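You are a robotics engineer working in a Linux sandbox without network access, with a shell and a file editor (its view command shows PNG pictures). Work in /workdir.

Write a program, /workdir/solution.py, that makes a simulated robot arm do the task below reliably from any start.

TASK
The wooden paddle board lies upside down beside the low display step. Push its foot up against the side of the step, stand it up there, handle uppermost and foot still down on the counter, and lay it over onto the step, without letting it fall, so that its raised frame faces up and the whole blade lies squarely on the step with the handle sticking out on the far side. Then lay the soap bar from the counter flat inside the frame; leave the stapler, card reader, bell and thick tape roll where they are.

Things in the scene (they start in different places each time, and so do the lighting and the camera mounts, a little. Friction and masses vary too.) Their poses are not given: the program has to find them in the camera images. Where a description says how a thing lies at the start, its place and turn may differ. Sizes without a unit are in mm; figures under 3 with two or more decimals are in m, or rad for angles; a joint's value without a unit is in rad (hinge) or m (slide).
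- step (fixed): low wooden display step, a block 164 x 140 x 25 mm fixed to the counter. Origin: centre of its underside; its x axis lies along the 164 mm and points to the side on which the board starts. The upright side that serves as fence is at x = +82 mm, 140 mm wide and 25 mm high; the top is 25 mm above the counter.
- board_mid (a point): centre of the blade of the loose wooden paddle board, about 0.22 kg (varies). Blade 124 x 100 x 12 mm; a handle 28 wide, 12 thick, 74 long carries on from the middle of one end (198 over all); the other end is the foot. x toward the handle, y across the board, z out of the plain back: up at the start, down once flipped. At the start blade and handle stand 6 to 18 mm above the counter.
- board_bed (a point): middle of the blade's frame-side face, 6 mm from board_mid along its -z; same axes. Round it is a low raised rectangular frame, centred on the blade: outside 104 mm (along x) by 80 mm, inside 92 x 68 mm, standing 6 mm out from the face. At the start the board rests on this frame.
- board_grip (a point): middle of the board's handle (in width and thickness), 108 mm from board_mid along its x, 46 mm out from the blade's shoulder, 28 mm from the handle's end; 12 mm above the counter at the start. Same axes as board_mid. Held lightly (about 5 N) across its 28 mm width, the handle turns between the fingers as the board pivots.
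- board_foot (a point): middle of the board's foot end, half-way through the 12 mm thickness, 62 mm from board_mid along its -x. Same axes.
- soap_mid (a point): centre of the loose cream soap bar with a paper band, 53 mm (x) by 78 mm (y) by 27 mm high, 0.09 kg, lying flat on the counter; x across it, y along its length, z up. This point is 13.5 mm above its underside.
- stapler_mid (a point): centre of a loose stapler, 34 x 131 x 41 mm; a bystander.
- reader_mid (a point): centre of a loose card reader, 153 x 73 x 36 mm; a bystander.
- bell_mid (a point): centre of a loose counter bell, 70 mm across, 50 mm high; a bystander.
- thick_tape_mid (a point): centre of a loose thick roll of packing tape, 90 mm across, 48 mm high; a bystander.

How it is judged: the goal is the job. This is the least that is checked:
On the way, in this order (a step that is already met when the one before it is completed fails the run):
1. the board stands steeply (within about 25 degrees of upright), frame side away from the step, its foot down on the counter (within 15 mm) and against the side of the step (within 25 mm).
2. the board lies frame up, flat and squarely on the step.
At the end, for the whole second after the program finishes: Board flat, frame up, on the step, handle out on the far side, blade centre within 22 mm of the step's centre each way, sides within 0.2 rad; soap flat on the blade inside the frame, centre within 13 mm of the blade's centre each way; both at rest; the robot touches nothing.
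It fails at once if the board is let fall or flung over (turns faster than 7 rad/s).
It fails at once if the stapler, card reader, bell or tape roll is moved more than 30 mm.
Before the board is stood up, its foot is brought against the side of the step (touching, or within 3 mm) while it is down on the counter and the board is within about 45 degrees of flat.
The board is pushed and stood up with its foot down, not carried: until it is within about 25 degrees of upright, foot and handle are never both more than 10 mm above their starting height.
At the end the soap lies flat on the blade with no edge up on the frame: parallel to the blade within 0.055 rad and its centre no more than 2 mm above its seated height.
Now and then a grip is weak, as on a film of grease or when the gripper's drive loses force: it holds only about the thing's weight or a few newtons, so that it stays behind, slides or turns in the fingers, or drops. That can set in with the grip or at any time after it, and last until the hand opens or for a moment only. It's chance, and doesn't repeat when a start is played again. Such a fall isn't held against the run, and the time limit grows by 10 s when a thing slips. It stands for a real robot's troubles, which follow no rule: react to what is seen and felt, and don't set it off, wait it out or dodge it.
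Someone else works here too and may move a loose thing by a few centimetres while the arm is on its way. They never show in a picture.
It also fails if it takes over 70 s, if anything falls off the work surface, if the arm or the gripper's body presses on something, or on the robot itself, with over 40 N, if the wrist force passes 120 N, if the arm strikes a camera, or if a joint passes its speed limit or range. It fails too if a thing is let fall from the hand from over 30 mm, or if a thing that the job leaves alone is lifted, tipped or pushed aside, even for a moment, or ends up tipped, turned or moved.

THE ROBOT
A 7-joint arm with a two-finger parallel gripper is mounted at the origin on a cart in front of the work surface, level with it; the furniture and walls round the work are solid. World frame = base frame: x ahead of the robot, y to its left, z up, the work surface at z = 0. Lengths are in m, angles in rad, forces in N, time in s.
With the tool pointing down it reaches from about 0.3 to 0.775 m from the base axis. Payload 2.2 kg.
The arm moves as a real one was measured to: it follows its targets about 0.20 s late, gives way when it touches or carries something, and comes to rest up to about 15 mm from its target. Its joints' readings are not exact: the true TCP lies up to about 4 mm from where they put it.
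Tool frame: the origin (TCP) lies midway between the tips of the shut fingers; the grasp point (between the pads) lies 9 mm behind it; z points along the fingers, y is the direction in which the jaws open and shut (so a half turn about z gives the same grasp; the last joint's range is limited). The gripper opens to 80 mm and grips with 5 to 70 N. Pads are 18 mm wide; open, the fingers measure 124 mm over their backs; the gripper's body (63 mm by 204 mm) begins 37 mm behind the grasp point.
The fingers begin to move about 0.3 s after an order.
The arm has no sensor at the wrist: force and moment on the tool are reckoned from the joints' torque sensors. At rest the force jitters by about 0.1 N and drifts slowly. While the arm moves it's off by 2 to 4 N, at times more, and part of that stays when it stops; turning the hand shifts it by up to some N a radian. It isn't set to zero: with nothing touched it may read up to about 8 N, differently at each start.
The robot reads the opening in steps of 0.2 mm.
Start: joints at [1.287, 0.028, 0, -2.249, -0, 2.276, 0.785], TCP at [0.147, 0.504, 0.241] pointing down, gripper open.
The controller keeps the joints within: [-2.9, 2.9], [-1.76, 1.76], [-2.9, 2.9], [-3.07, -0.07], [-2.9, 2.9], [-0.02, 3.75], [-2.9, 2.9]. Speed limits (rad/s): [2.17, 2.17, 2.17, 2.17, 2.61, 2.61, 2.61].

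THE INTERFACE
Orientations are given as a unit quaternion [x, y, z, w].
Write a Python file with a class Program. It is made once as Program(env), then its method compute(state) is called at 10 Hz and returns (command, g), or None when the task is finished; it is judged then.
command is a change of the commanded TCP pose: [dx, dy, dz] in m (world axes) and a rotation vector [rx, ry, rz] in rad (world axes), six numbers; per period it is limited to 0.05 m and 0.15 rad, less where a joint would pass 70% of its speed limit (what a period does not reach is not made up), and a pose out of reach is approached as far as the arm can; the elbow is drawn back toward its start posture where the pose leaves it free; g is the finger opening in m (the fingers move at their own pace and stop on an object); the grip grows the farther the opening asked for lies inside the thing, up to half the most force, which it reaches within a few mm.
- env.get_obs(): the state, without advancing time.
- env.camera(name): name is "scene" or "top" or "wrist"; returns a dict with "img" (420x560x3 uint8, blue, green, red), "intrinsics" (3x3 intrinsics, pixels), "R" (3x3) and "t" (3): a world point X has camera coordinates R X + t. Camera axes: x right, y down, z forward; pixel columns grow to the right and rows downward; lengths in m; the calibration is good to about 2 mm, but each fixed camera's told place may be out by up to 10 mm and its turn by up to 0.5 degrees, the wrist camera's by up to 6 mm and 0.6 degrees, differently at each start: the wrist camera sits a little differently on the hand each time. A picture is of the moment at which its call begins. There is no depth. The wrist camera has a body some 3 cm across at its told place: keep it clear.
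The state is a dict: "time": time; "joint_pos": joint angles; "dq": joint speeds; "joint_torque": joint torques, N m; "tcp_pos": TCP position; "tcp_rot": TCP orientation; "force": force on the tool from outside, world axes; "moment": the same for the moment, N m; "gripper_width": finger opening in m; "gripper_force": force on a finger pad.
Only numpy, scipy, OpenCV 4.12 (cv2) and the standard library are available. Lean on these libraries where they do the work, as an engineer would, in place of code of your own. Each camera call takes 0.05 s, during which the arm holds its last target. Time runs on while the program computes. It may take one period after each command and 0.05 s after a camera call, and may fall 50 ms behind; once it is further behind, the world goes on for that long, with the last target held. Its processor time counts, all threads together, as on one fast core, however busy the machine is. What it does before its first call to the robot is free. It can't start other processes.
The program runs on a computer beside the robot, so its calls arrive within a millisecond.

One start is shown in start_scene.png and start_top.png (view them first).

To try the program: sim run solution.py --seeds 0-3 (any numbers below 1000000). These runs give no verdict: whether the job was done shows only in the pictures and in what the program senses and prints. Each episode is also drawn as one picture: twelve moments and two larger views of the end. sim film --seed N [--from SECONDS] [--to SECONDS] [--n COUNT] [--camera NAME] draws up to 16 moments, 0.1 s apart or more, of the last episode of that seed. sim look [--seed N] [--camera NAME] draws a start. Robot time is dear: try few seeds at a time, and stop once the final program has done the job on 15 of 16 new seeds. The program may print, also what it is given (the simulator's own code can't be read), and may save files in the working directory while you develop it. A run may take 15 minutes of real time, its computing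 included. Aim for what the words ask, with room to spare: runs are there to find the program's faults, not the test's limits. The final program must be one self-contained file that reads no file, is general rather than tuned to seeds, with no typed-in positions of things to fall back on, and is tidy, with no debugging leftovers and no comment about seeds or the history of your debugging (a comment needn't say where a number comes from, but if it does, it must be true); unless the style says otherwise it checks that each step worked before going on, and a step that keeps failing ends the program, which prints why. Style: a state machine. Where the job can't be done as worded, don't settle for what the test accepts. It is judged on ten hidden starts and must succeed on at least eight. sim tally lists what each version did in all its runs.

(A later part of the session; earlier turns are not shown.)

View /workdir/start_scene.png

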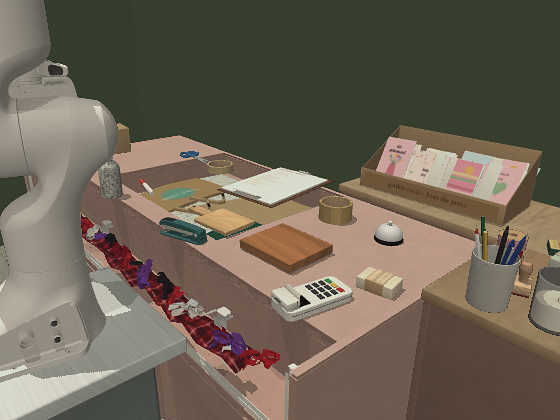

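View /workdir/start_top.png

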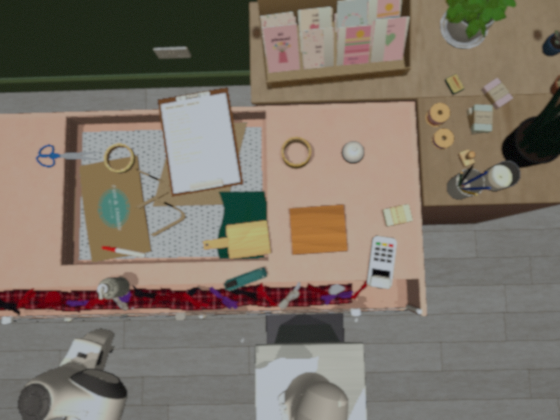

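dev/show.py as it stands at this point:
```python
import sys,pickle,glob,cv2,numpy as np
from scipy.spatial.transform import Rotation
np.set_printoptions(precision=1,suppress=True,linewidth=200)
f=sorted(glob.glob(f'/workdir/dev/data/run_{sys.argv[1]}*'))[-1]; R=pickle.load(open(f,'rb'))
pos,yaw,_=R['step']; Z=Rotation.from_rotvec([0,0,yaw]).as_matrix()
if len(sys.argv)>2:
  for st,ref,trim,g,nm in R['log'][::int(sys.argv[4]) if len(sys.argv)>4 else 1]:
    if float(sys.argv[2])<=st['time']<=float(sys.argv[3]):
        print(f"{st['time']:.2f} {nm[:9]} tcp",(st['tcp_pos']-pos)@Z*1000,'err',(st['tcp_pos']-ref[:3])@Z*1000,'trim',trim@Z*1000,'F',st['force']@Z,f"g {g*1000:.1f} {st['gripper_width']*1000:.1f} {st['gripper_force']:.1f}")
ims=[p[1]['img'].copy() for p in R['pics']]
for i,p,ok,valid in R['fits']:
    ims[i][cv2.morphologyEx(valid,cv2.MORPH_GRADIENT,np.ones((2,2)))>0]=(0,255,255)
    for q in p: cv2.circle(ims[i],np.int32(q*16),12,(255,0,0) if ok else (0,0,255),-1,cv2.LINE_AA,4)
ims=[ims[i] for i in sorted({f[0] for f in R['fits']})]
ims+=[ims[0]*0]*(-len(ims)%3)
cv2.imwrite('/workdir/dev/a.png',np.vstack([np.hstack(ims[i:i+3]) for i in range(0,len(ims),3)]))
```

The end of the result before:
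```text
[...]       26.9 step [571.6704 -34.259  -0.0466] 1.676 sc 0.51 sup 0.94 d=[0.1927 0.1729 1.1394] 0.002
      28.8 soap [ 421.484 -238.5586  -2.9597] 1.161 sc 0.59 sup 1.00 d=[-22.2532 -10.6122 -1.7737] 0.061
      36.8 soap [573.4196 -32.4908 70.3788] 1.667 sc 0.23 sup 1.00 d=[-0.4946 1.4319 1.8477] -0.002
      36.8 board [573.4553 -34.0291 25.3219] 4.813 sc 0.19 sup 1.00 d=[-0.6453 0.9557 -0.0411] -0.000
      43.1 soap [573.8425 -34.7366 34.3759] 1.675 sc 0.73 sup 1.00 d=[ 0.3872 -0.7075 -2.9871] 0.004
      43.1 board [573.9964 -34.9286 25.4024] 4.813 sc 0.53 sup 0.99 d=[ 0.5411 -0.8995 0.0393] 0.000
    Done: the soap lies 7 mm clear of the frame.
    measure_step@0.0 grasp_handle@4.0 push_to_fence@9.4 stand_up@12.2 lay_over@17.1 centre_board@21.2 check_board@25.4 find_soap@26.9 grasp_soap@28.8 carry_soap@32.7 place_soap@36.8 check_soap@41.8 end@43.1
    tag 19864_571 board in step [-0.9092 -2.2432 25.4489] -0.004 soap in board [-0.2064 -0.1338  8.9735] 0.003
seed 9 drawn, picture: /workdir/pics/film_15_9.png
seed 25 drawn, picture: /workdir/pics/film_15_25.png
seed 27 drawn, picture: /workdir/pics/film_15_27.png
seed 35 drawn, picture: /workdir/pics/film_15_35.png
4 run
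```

```bash
cd /workdir; python3 dev/show.py 19866 29 39.5 2; cp dev/a.png dev/b.png;  python3 dev/show.py 19864 6.5 17.2 2
```

View /workdir/dev/b.png

View /workdir/dev/a.png

```text
29.08 slide_soa tcp [-273.5   12.1  124.2] err [-0.8 -2.8  3.3] trim [0.3 3.5 5.1] F [-1.6 -0.2  0.5] g 12.0 80.0 0.0
29.43 slide_soa tcp [-270.    15.6  121.1] err [ 2.8  0.7 19.6] trim [-1.1  3.1  5.1] F [-0.6 -0.5  2.6] g 12.0 80.0 0.0
29.62 slide_soa tcp [-272.    16.1  118. ] err [ 1.   1.3 44.5] trim [-1.8  2.7  5.1] F [0.2 0.7 1.4] g 12.0 73.8 0.0
29.82 slide_soa tcp [-272.7   18.    98.2] err [ 0.4  3.3 49.8] trim [-1.8  1.3  5.1] F [-0.8  0.3  0.9] g 12.0 54.3 0.0
30.02 slide_soa tcp [-270.6   21.1   69.1] err [ 2.6  6.4 31.6] trim [-2.7 -1.4  5.1] F [-1.5  1.2  1.5] g 12.0 34.4 0.0
30.23 slide_soa tcp [-270.5   20.5   48.6] err [ 2.7  5.8 11.1] trim [-4.1 -4.6  5.1] F [-0.7  0.9 -0.6] g 12.0 14.9 0.0
30.43 slide_soa tcp [-273.8   14.7   43.5] err [-0.6  0.   6. ] trim [-4.3 -5.4  3.6] F [-0.7  0.6  2.5] g 12.0 12.1 0.0
30.62 slide_soa tcp [-275.    13.    43.2] err [-1.8 -1.7  5.7] trim [-3.4 -4.5  0.6] F [-0.1  0.8  1.4] g 12.0 12.1 0.0
30.82 slide_soa tcp [-274.1   13.4   39.3] err [-1.  -1.3  3.8] trim [-2.8 -3.8 -0.8] F [-0.5 -0.1 -0.5] g 12.0 12.1 0.0
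31.02 slide_soa tcp [-273.5   13.8   36.4] err [-0.3 -0.8  4.9] trim [-2.6 -3.3 -0.8] F [-0.7  0.2  0.4] g 12.0 12.1 0.0
31.23 slide_soa tcp [-273.7   14.1   34.5] err [-0.5 -0.6  7. ] trim [-2.3 -3.  -0.8] F [0.2 0.8 0.6] g 12.0 12.1 0.0
31.43 slide_soa tcp [-273.6   14.6   31.1] err [-0.4 -0.1  7.6] trim [-2.1 -2.9 -0.8] F [-1.5  0.9  1.2] g 12.0 12.1 0.0
31.62 slide_soa tcp [-273.3   14.8   28.6] err [-0.1  0.1  9.1] trim [-2.  -3.  -0.8] F [0.9 3.8 5.8] g 12.0 11.9 2.4
31.82 slide_soa tcp [-273.3   14.8   28.5] err [-0.1  0.1  4.1] trim [-2.  -3.  -0.8] F [1.  4.8 8. ] g 12.0 11.9 3.3
32.02 slide_soa tcp [-273.3   14.8   28.5] err [-0.1  0.1 16. ] trim [-2.  -3.  -0.8] F [0.8 6.  9.7] g 12.0 11.9 3.9
32.23 slide_soa tcp [-273.3   14.8   28.4] err [ 0.6  3.3 15.9] trim [-2.  -3.  -0.8] F [ 1.5  7.6 13.9] g 12.0 11.9 5.9
32.42 slide_soa tcp [-273.3   14.8   28.4] err [ 2.2 11.3 15.9] trim [-2.  -3.  -0.8] F [ 1.1  8.  13.5] g 12.0 11.9 5.9
32.62 slide_soa tcp [-273.5   13.8   28.5] err [ 4.1 20.6 15.9] trim [-2.  -3.  -0.8] F [-0.   8.1 11.1] g 12.0 11.9 5.2
32.83 slide_soa tcp [-275.6    5.3   28.4] err [ 4.2 22.5 15.9] trim [-2.  -3.  -0.8] F [ 2.5  7.3 12. ] g 12.0 12.1 5.9
33.02 slide_soa tcp [-278.    -4.5   28.4] err [ 3.4 20.7 15.9] trim [-2.  -3.  -0.8] F [ 3.1  6.6 10.6] g 12.0 12.1 5.2
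33.23 slide_soa tcp [-280.5  -14.4   28.5] err [ 1.7 14.  15.9] trim [-2.  -3.  -0.8] F [ 1.3  6.2 10.4] g 12.0 12.1 5.3
33.42 slide_soa tcp [-282.1  -20.8   28.5] err [ 0.   7.6 16. ] trim [-2.  -3.  -0.8] F [ 1.8  6.3 12.8] g 12.0 11.9 5.7
33.62 slide_soa tcp [-282.5  -22.4   28.6] err [0. 0. 0.] trim [-2.  -3.  -0.8] F [ 1.1  7.7 12.1] g 12.0 11.9 5.8
33.83 slide_soa tcp [-282.5  -22.5   28.7] err [-0.  -0.1 -4.5] trim [-2.  -3.  -0.9] F [-0.2  4.8  5.4] g 12.0 11.9 2.5
34.02 slide_soa tcp [-282.6  -22.7   28.9] err [ -0.   -0.3 -24.9] trim [-2.  -2.9 -0.9] F [-0.7  2.8  1. ] g 12.0 11.9 0.0
34.23 find_soap tcp [-283.3  -25.1   34.4] err [ -0.8  -2.6 -28.9] trim [-1.7 -1.9 -0.9] F [ 0.3  0.9 -0.5] g 80.0 12.1 0.0
34.42 find_soap tcp [-284.1  -28.    49. ] err [ -1.5  -5.6 -42.2] trim [-1.   0.5 -0.9] F [0.2 0.7 0.3] g 80.0 12.1 0.0
34.62 find_soap tcp [-284.3  -29.7   66.8] err [ -1.8  -7.3 -52.4] trim [-0.1  4.  -0.9] F [-0.2 -0.3 -1.6] g 80.0 18.2 0.0
34.83 find_soap tcp [-283.5  -29.2   95.6] err [ -1.   -6.8 -28.4] trim [ 0.5  7.5 -0.9] F [-0.6  1.  -0.4] g 80.0 37.6 0.0
35.02 find_soap tcp [-281.5  -25.   116.9] err [ 1.  -2.6 -7.2] trim [ 0.3  9.5 -0.9] F [-0.8  0.4  1. ] g 80.0 57.7 0.0
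35.23 find_soap tcp [-280.2  -20.1  118.7] err [ 2.3  2.3 -5.3] trim [-0.8  8.8  1.6] F [-0.6  0.2  0.2] g 80.0 77.2 0.0
35.42 find_soap tcp [-280.8  -19.4  119. ] err [ 1.7  3.1 -5. ] trim [-1.7  7.3  4.3] F [0.3 0.2 1.3] g 80.0 80.0 0.0
35.77 grasp_soa tcp [-281.   -19.5  122.7] err [ 1.4  3.  17.7] trim [-2.5  5.8  5.3] F [ 0.8 -0.  -0.1] g 65.0 80.0 0.0
35.98 grasp_soa tcp [-280.8  -18.7  120.9] err [ 1.4  3.8 51.2] trim [-3.3  4.1  5.3] F [ 0.5 -0.1  2.3] g 65.0 80.0 0.0
36.17 grasp_soa tcp [-280.5  -16.8   99.1] err [ 1.6  5.8 48.4] trim [-4.   2.4  5.3] F [-0.1 -0.2  1.4] g 65.0 66.4 0.0
36.38 grasp_soa tcp [-280.3  -14.6   66.4] err [ 1.8  8.  15.6] trim [-4.9 -1.3  5.3] F [ 0.8  0.5 -1.6] g 65.0 65.1 0.0
36.58 grasp_soa tcp [-282.   -18.2   54.5] err [0.1 4.3 3.8] trim [-5.3 -4.2  5.3] F [-0.4  0.9  0.4] g 65.0 64.9 0.0
36.77 grasp_soa tcp [-284.   -23.5   56.5] err [-1.9 -0.9  5.8] trim [-4.5 -4.2  2.7] F [0.2 1.1 1.1] g 65.0 64.9 0.0
36.98 grasp_soa tcp [-283.6  -24.9   55.3] err [-1.5 -2.3  7. ] trim [-3.7 -3.2  0.1] F [-1.3  1.2  1.2] g 65.0 64.9 0.0
37.17 grasp_soa tcp [-282.8  -24.7   50.7] err [-0.7 -2.1  7.5] trim [-3.3 -2.1  0.1] F [-0.3  0.1  1.4] g 65.0 64.9 0.0
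37.38 grasp_soa tcp [-282.9  -23.7   46.7] err [-0.7 -1.2  8.4] trim [-2.9 -1.4  0.1] F [-0.7  1.4 -0.4] g 65.0 64.9 0.0
37.58 grasp_soa tcp [-282.8  -23.    42.7] err [-0.7 -0.5  9.5] trim [-2.5 -1.   0.1] F [-0.9 -0.3  0.7] g 65.0 64.9 0.0
37.77 grasp_soa tcp [-282.   -22.3   37.7] err [0.1 0.2 9.5] trim [-2.5 -1.1  0.1] F [-1.8  0.7  1. ] g 65.0 64.9 0.0
37.98 grasp_soa tcp [-281.4  -21.6   32.7] err [0.7 1.  9.5] trim [-2.8 -1.4  0.1] F [-1.1 -1.4  2.4] g 65.0 64.9 0.0
38.17 grasp_soa tcp [-281.3  -20.6   27.9] err [0.8 2.  9.7] trim [-3.2 -2.3  0.1] F [-1.   0.9  1.2] g 65.0 64.9 0.0
38.38 grasp_soa tcp [-281.2  -19.8   23.2] err [ 0.9  2.7 10. ] trim [-3.6 -3.6  0.1] F [0.4 0.2 1.7] g 65.0 64.9 0.0
38.58 grasp_soa tcp [-281.4  -20.7   18.7] err [ 0.8  1.8 10.5] trim [-4.  -4.7  0.1] F [-1.3  0.2  2.2] g 65.0 64.9 0.0
38.77 grasp_soa tcp [-281.8  -22.    13.9] err [ 0.3  0.6 10.7] trim [-4.3 -5.1  0.1] F [0.3 0.6 1.3] g 65.0 64.9 0.0
38.98 grasp_soa tcp [-282.1  -22.2    8.7] err [ 0.   0.3 -1. ] trim [-4.3 -5.3  0.7] F [-0.5  0.1  1.9] g 45.0 64.9 0.0
39.17 grasp_soa tcp [-282.6  -23.4    8.3] err [-0.5 -0.8 -1.4] trim [-4.2 -5.1  0.7] F [-1.7  0.2  0.7] g 45.0 64.9 0.0
39.38 grasp_soa tcp [-282.9  -24.4    8.9] err [-0.8 -1.9 -0.8] trim [-3.7 -4.2  0.9] F [-0.2  1.9  0.8] g 45.0 53.0 35.0
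6.64 grasp_han tcp [314.7  39.4  40.4] err [-0.3  1.5  8. ] trim [ 1.1 -3.5 -0.4] F [ 0.2  0.2 -1.6] g 60.0 60.1 0.0
6.84 grasp_han tcp [314.3  41.7  29.3] err [-0.6  3.8 -3.1] trim [ 1.3 -5.2 -0.5] F [ 0.3  1.8 -1.3] g 60.0 60.1 0.0
7.04 grasp_han tcp [314.7  37.8  31.5] err [-0.3 -0.1 -0.9] trim [ 1.6 -5.7  0.2] F [ 0.   2.2 -1.7] g 60.0 60.1 0.0
7.24 grasp_han tcp [315.   36.3  32.4] err [-0.  -1.7  2.5] trim [ 1.6 -4.9  0.3] F [ 0.6  0.5 -3.2] g 60.0 60.1 0.0
7.44 grasp_han tcp [315.8  36.7  32.3] err [ 0.8 -1.3  7.4] trim [ 1.3 -4.2  0.3] F [ 0.7  1.2 -1.9] g 60.0 60.1 0.0
7.64 grasp_han tcp [315.5  37.9  30. ] err [ 0.5 -0.1 10.2] trim [ 1.  -4.   0.3] F [-0.1  0.7 -1.6] g 60.0 60.1 0.0
7.84 grasp_han tcp [314.3  38.9  25.2] err [-0.7  1.  10.3] trim [ 1.1 -4.3  0.3] F [-0.3  1.  -1.8] g 60.0 60.1 0.0
8.04 grasp_han tcp [313.9  39.8  20. ] err [-1.1  1.8 10.1] trim [ 1.7 -5.1  0.3] F [-0.8  1.7 -2.6] g 60.0 60.1 0.0
8.24 grasp_han tcp [314.4  39.6  15.3] err [-0.6  1.7 10.4] trim [ 2.  -6.   0.3] F [ 1.1  1.1 -1. ] g 60.0 60.1 0.0
8.44 grasp_han tcp [314.8  38.5  10.6] err [-0.2  0.6 10.7] trim [ 2.2 -6.5  0.3] F [ 0.4  1.1 -1.8] g 60.0 60.1 0.0
8.64 grasp_han tcp [314.5  38.    5.5] err [-0.4  0.1  2.1] trim [ 2.3 -6.5  0.3] F [ 1.6  1.8 -1. ] g 26.0 60.1 0.0
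8.84 grasp_han tcp [314.6  38.    2. ] err [-0.4  0.1 -1.4] trim [ 2.6 -6.6  0.9] F [ 1.1  0.2 -1.1] g 26.0 60.1 0.0
9.04 grasp_han tcp [315.8  36.    3.3] err [ 0.8 -2.  -0.1] trim [ 2.3 -5.8  0.9] F [-0.2  1.2 -2.4] g 26.0 53.8 0.0
9.24 grasp_han tcp [315.8  35.9   3.4] err [ 0.9 -2.1  0. ] trim [ 1.8 -4.8  0.9] F [ 0.1  1.5 -0.8] g 26.0 34.4 0.0
9.44 push_to_f tcp [315.9  35.9   3.4] err [ 2.1 -1.2  0. ] trim [ 1.4 -3.8  0.9] F [ 0.3  2.5 -0.6] g 26.0 27.7 34.8
9.64 push_to_f tcp [315.8  35.9   3.4] err [9.8 4.9 0. ] trim [ 0.8 -2.8  0.9] F [ 1.2  3.  -0.1] g 26.0 27.7 34.8
9.84 push_to_f tcp [313.2  34.8   3.4] err [19.4 13.4  0. ] trim [ 0.3 -2.2  0.9] F [ 2.7  1.9 -1. ] g 26.0 27.7 34.8
10.04 push_to_f tcp [301.1  29.3   3.7] err [20.4 18.2  0.3] trim [ 0.5 -2.5  0.8] F [ 1.1  3.  -2.5] g 26.0 27.7 34.8
10.24 push_to_f tcp [285.4  19.    4.6] err [15.2 16.   1.2] trim [ 1.5 -3.7  0.2] F [ 0.4  0.6 -3.2] g 26.0 27.7 34.8
10.44 push_to_f tcp [273.9   8.6   3.9] err [8.  8.9 0.5] trim [ 2.3 -4.7 -0.2] F [ 1.1  2.2 -1.8] g 26.0 27.7 34.8
10.64 push_to_f tcp [268.5   1.5   3.6] err [2.6 1.8 0.2] trim [ 2.4 -4.9 -0.2] F [ 0.4  1.7 -3. ] g 26.0 27.7 34.8
10.84 push_to_f tcp [267.4  -0.5   3.5] err [ 3.5 -0.2  0.1] trim [ 1.9 -4.7 -0.3] F [ 1.4  1.4 -1.5] g 26.0 27.7 34.7
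11.04 push_to_f tcp [266.7  -1.1   3.5] err [ 6.8 -0.7  0.1] trim [ 1.5 -4.4 -0.3] F [ 0.8  0.6 -3. ] g 26.0 27.7 34.7
11.24 push_to_f tcp [262.6  -2.3   3.5] err [ 6.7 -2.   0.1] trim [ 1.5 -3.6 -0.4] F [ 0.9  1.1 -1.1] g 26.0 27.7 34.7
11.44 push_to_f tcp [259.3  -3.2   3.4] err [ 7.4 -2.9  0. ] trim [ 1.5 -2.2 -0.4] F [ 2.7  1.  -0.2] g 26.0 27.7 34.7
11.64 push_to_f tcp [259.2  -3.2   3.4] err [11.3 -2.9 -0. ] trim [ 1.5 -0.8 -0.4] F [3.1 1.3 1.1] g 26.0 27.7 34.7
11.84 push_to_f tcp [259.2  -3.2   3.3] err [15.3 -2.9 -0.1] trim [ 1.5  0.7 -0.3] F [4.3 2.  1. ] g 26.0 27.7 34.6
12.04 push_to_f tcp [259.1  -3.2   3.3] err [19.2 -2.9 -0.1] trim [ 1.5  2.1 -0.3] F [4.5 2.4 1.1] g 26.0 27.7 34.8
12.24 stand_up tcp [259.   -3.2   3.3] err [-0.  -2.9 -0.1] trim [ 1.5  3.5 -0.2] F [7.1 1.9 1.5] g 27.8 27.7 34.9
12.44 stand_up tcp [259.4  -3.    3.3] err [ 0.4 -2.7 -0.1] trim [ 1.4  4.9 -0.2] F [-0.9 -0.1  2. ] g 27.8 27.7 34.8
12.64 stand_up tcp [259.4  -2.8   3.2] err [ 0.4 -2.5 -0.2] trim [ 1.2  6.2 -0.1] F [-0.3  0.9  1.1] g 27.8 28.1 8.0
12.84 stand_up tcp [259.4  -2.3   2.9] err [ 0.4 -2.  -0.9] trim [1.  7.3 0.1] F [-1.3  1.   0.8] g 27.8 27.9 7.0
13.04 stand_up tcp [259.5  -2.    2.8] err [ 0.5 -1.7 -6.4] trim [0.7 8.2 0.2] F [-1.9  0.5  1. ] g 27.8 27.9 6.9
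13.24 stand_up tcp [259.5  -1.9   3.1] err [  0.9  -1.6 -14.6] trim [0.5 9.  0.2] F [-2.7  0.9 -1. ] g 27.9 27.9 6.7
13.44 stand_up tcp [259.9   0.7   4.4] err [  2.6   1.  -24.4] trim [0.2 8.9 0.2] F [-0.3  0.9 -3.8] g 27.9 27.9 6.3
13.64 stand_up tcp [259.7   1.2  11.7] err [  5.    1.5 -30.3] trim [0.  8.  0.2] F [-0.   0.5 -3.6] g 27.9 28.1 6.3
13.84 stand_up tcp [257.9  -0.5  24.6] err [  7.6  -0.2 -32. ] trim [0.2 7.9 0.2] F [-0.4  1.7 -3.2] g 27.9 27.9 5.6
14.04 stand_up tcp [255.4  -0.7  38.8] err [ 11.7  -0.5 -33.1] trim [0.4 8.2 0.3] F [-0.   0.9 -3.5] g 27.9 27.9 4.8
14.24 stand_up tcp [251.4  -0.6  54.1] err [ 16.5  -0.3 -33.3] trim [0.6 8.3 0.3] F [ 0.5  0.3 -3. ] g 27.9 27.9 5.3
14.44 stand_up tcp [245.2  -0.5  70. ] err [ 21.6  -0.3 -33.5] trim [0.6 8.5 0.3] F [-0.4  0.5 -3.5] g 27.9 28.1 5.9
14.64 stand_up tcp [236.2  -0.7  86.4] err [ 25.9  -0.5 -31.9] trim [0.6 8.7 0.3] F [ 0.2  1.  -2. ] g 27.9 28.1 5.9
14.84 stand_up tcp [224.5  -0.6 102.9] err [ 29.3  -0.4 -28.3] trim [0.6 8.9 0.3] F [ 1.4  2.6 -2.1] g 27.9 27.9 5.4
15.04 stand_up tcp [210.5  -0.2 118.1] err [ 31.5  -0.1 -24. ] trim [0.7 8.9 0.5] F [ 2.7  1.8 -1.8] g 27.9 27.9 5.1
15.24 stand_up tcp [194.6  -0.2 131.3] err [ 32.4  -0.  -19.2] trim [0.9 8.9 0.7] F [ 2.   2.6 -2.1] g 27.9 27.9 5.0
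15.44 stand_up tcp [177.6  -0.3 142.2] err [ 32.   -0.2 -14.4] trim [1.1 9.  1. ] F [ 3.4  1.2 -0.4] g 27.9 27.9 5.0
15.64 stand_up tcp [160.2  -0.3 150.6] err [ 30.1  -0.2 -10.1] trim [1.2 9.  1.4] F [1.5 0.  1.1] g 27.9 27.9 5.2
15.84 stand_up tcp [143.4  -0.2 156.6] err [27.2 -0.2 -6.3] trim [1.3 9.1 1.8] F [ 1.6  0.1 -0.6] g 27.9 27.9 5.6
16.04 stand_up tcp [127.8  -0.1 160.4] err [23.3 -0.1 -3.5] trim [1.4 9.2 2.2] F [ 1.8  2.1 -0.6] g 27.9 27.9 5.8
16.24 stand_up tcp [114.2  -0.1 162.6] err [18.7 -0.2 -1.6] trim [1.4 9.2 2.6] F [ 1.4  2.3 -0.3] g 27.9 27.9 6.0
16.44 stand_up tcp [103.3  -0.1 163.5] err [13.5 -0.2 -0.5] trim [1.4 9.3 2.8] F [ 2.1  0.7 -0.3] g 27.9 28.1 6.2
16.64 stand_up tcp [ 95.6  -0.1 163.8] err [ 7.7 -0.1 -0.2] trim [1.4 9.4 3. ] F [0.8 1.7 0.2] g 27.9 28.1 6.3
16.84 stand_up tcp [ 91.2  -0.1 163.8] err [ 3.3 -0.1 -0.2] trim [1.4 9.4 3.2] F [-0.   1.2  0.5] g 27.9 28.1 6.3
17.04 stand_up tcp [ 89.9  -0.  163.8] err [ 2.1 -0.1 -0.2] trim [0.3 9.5 3.3] F [-0.2  0.4 -0.7] g 27.9 28.1 6.2
```

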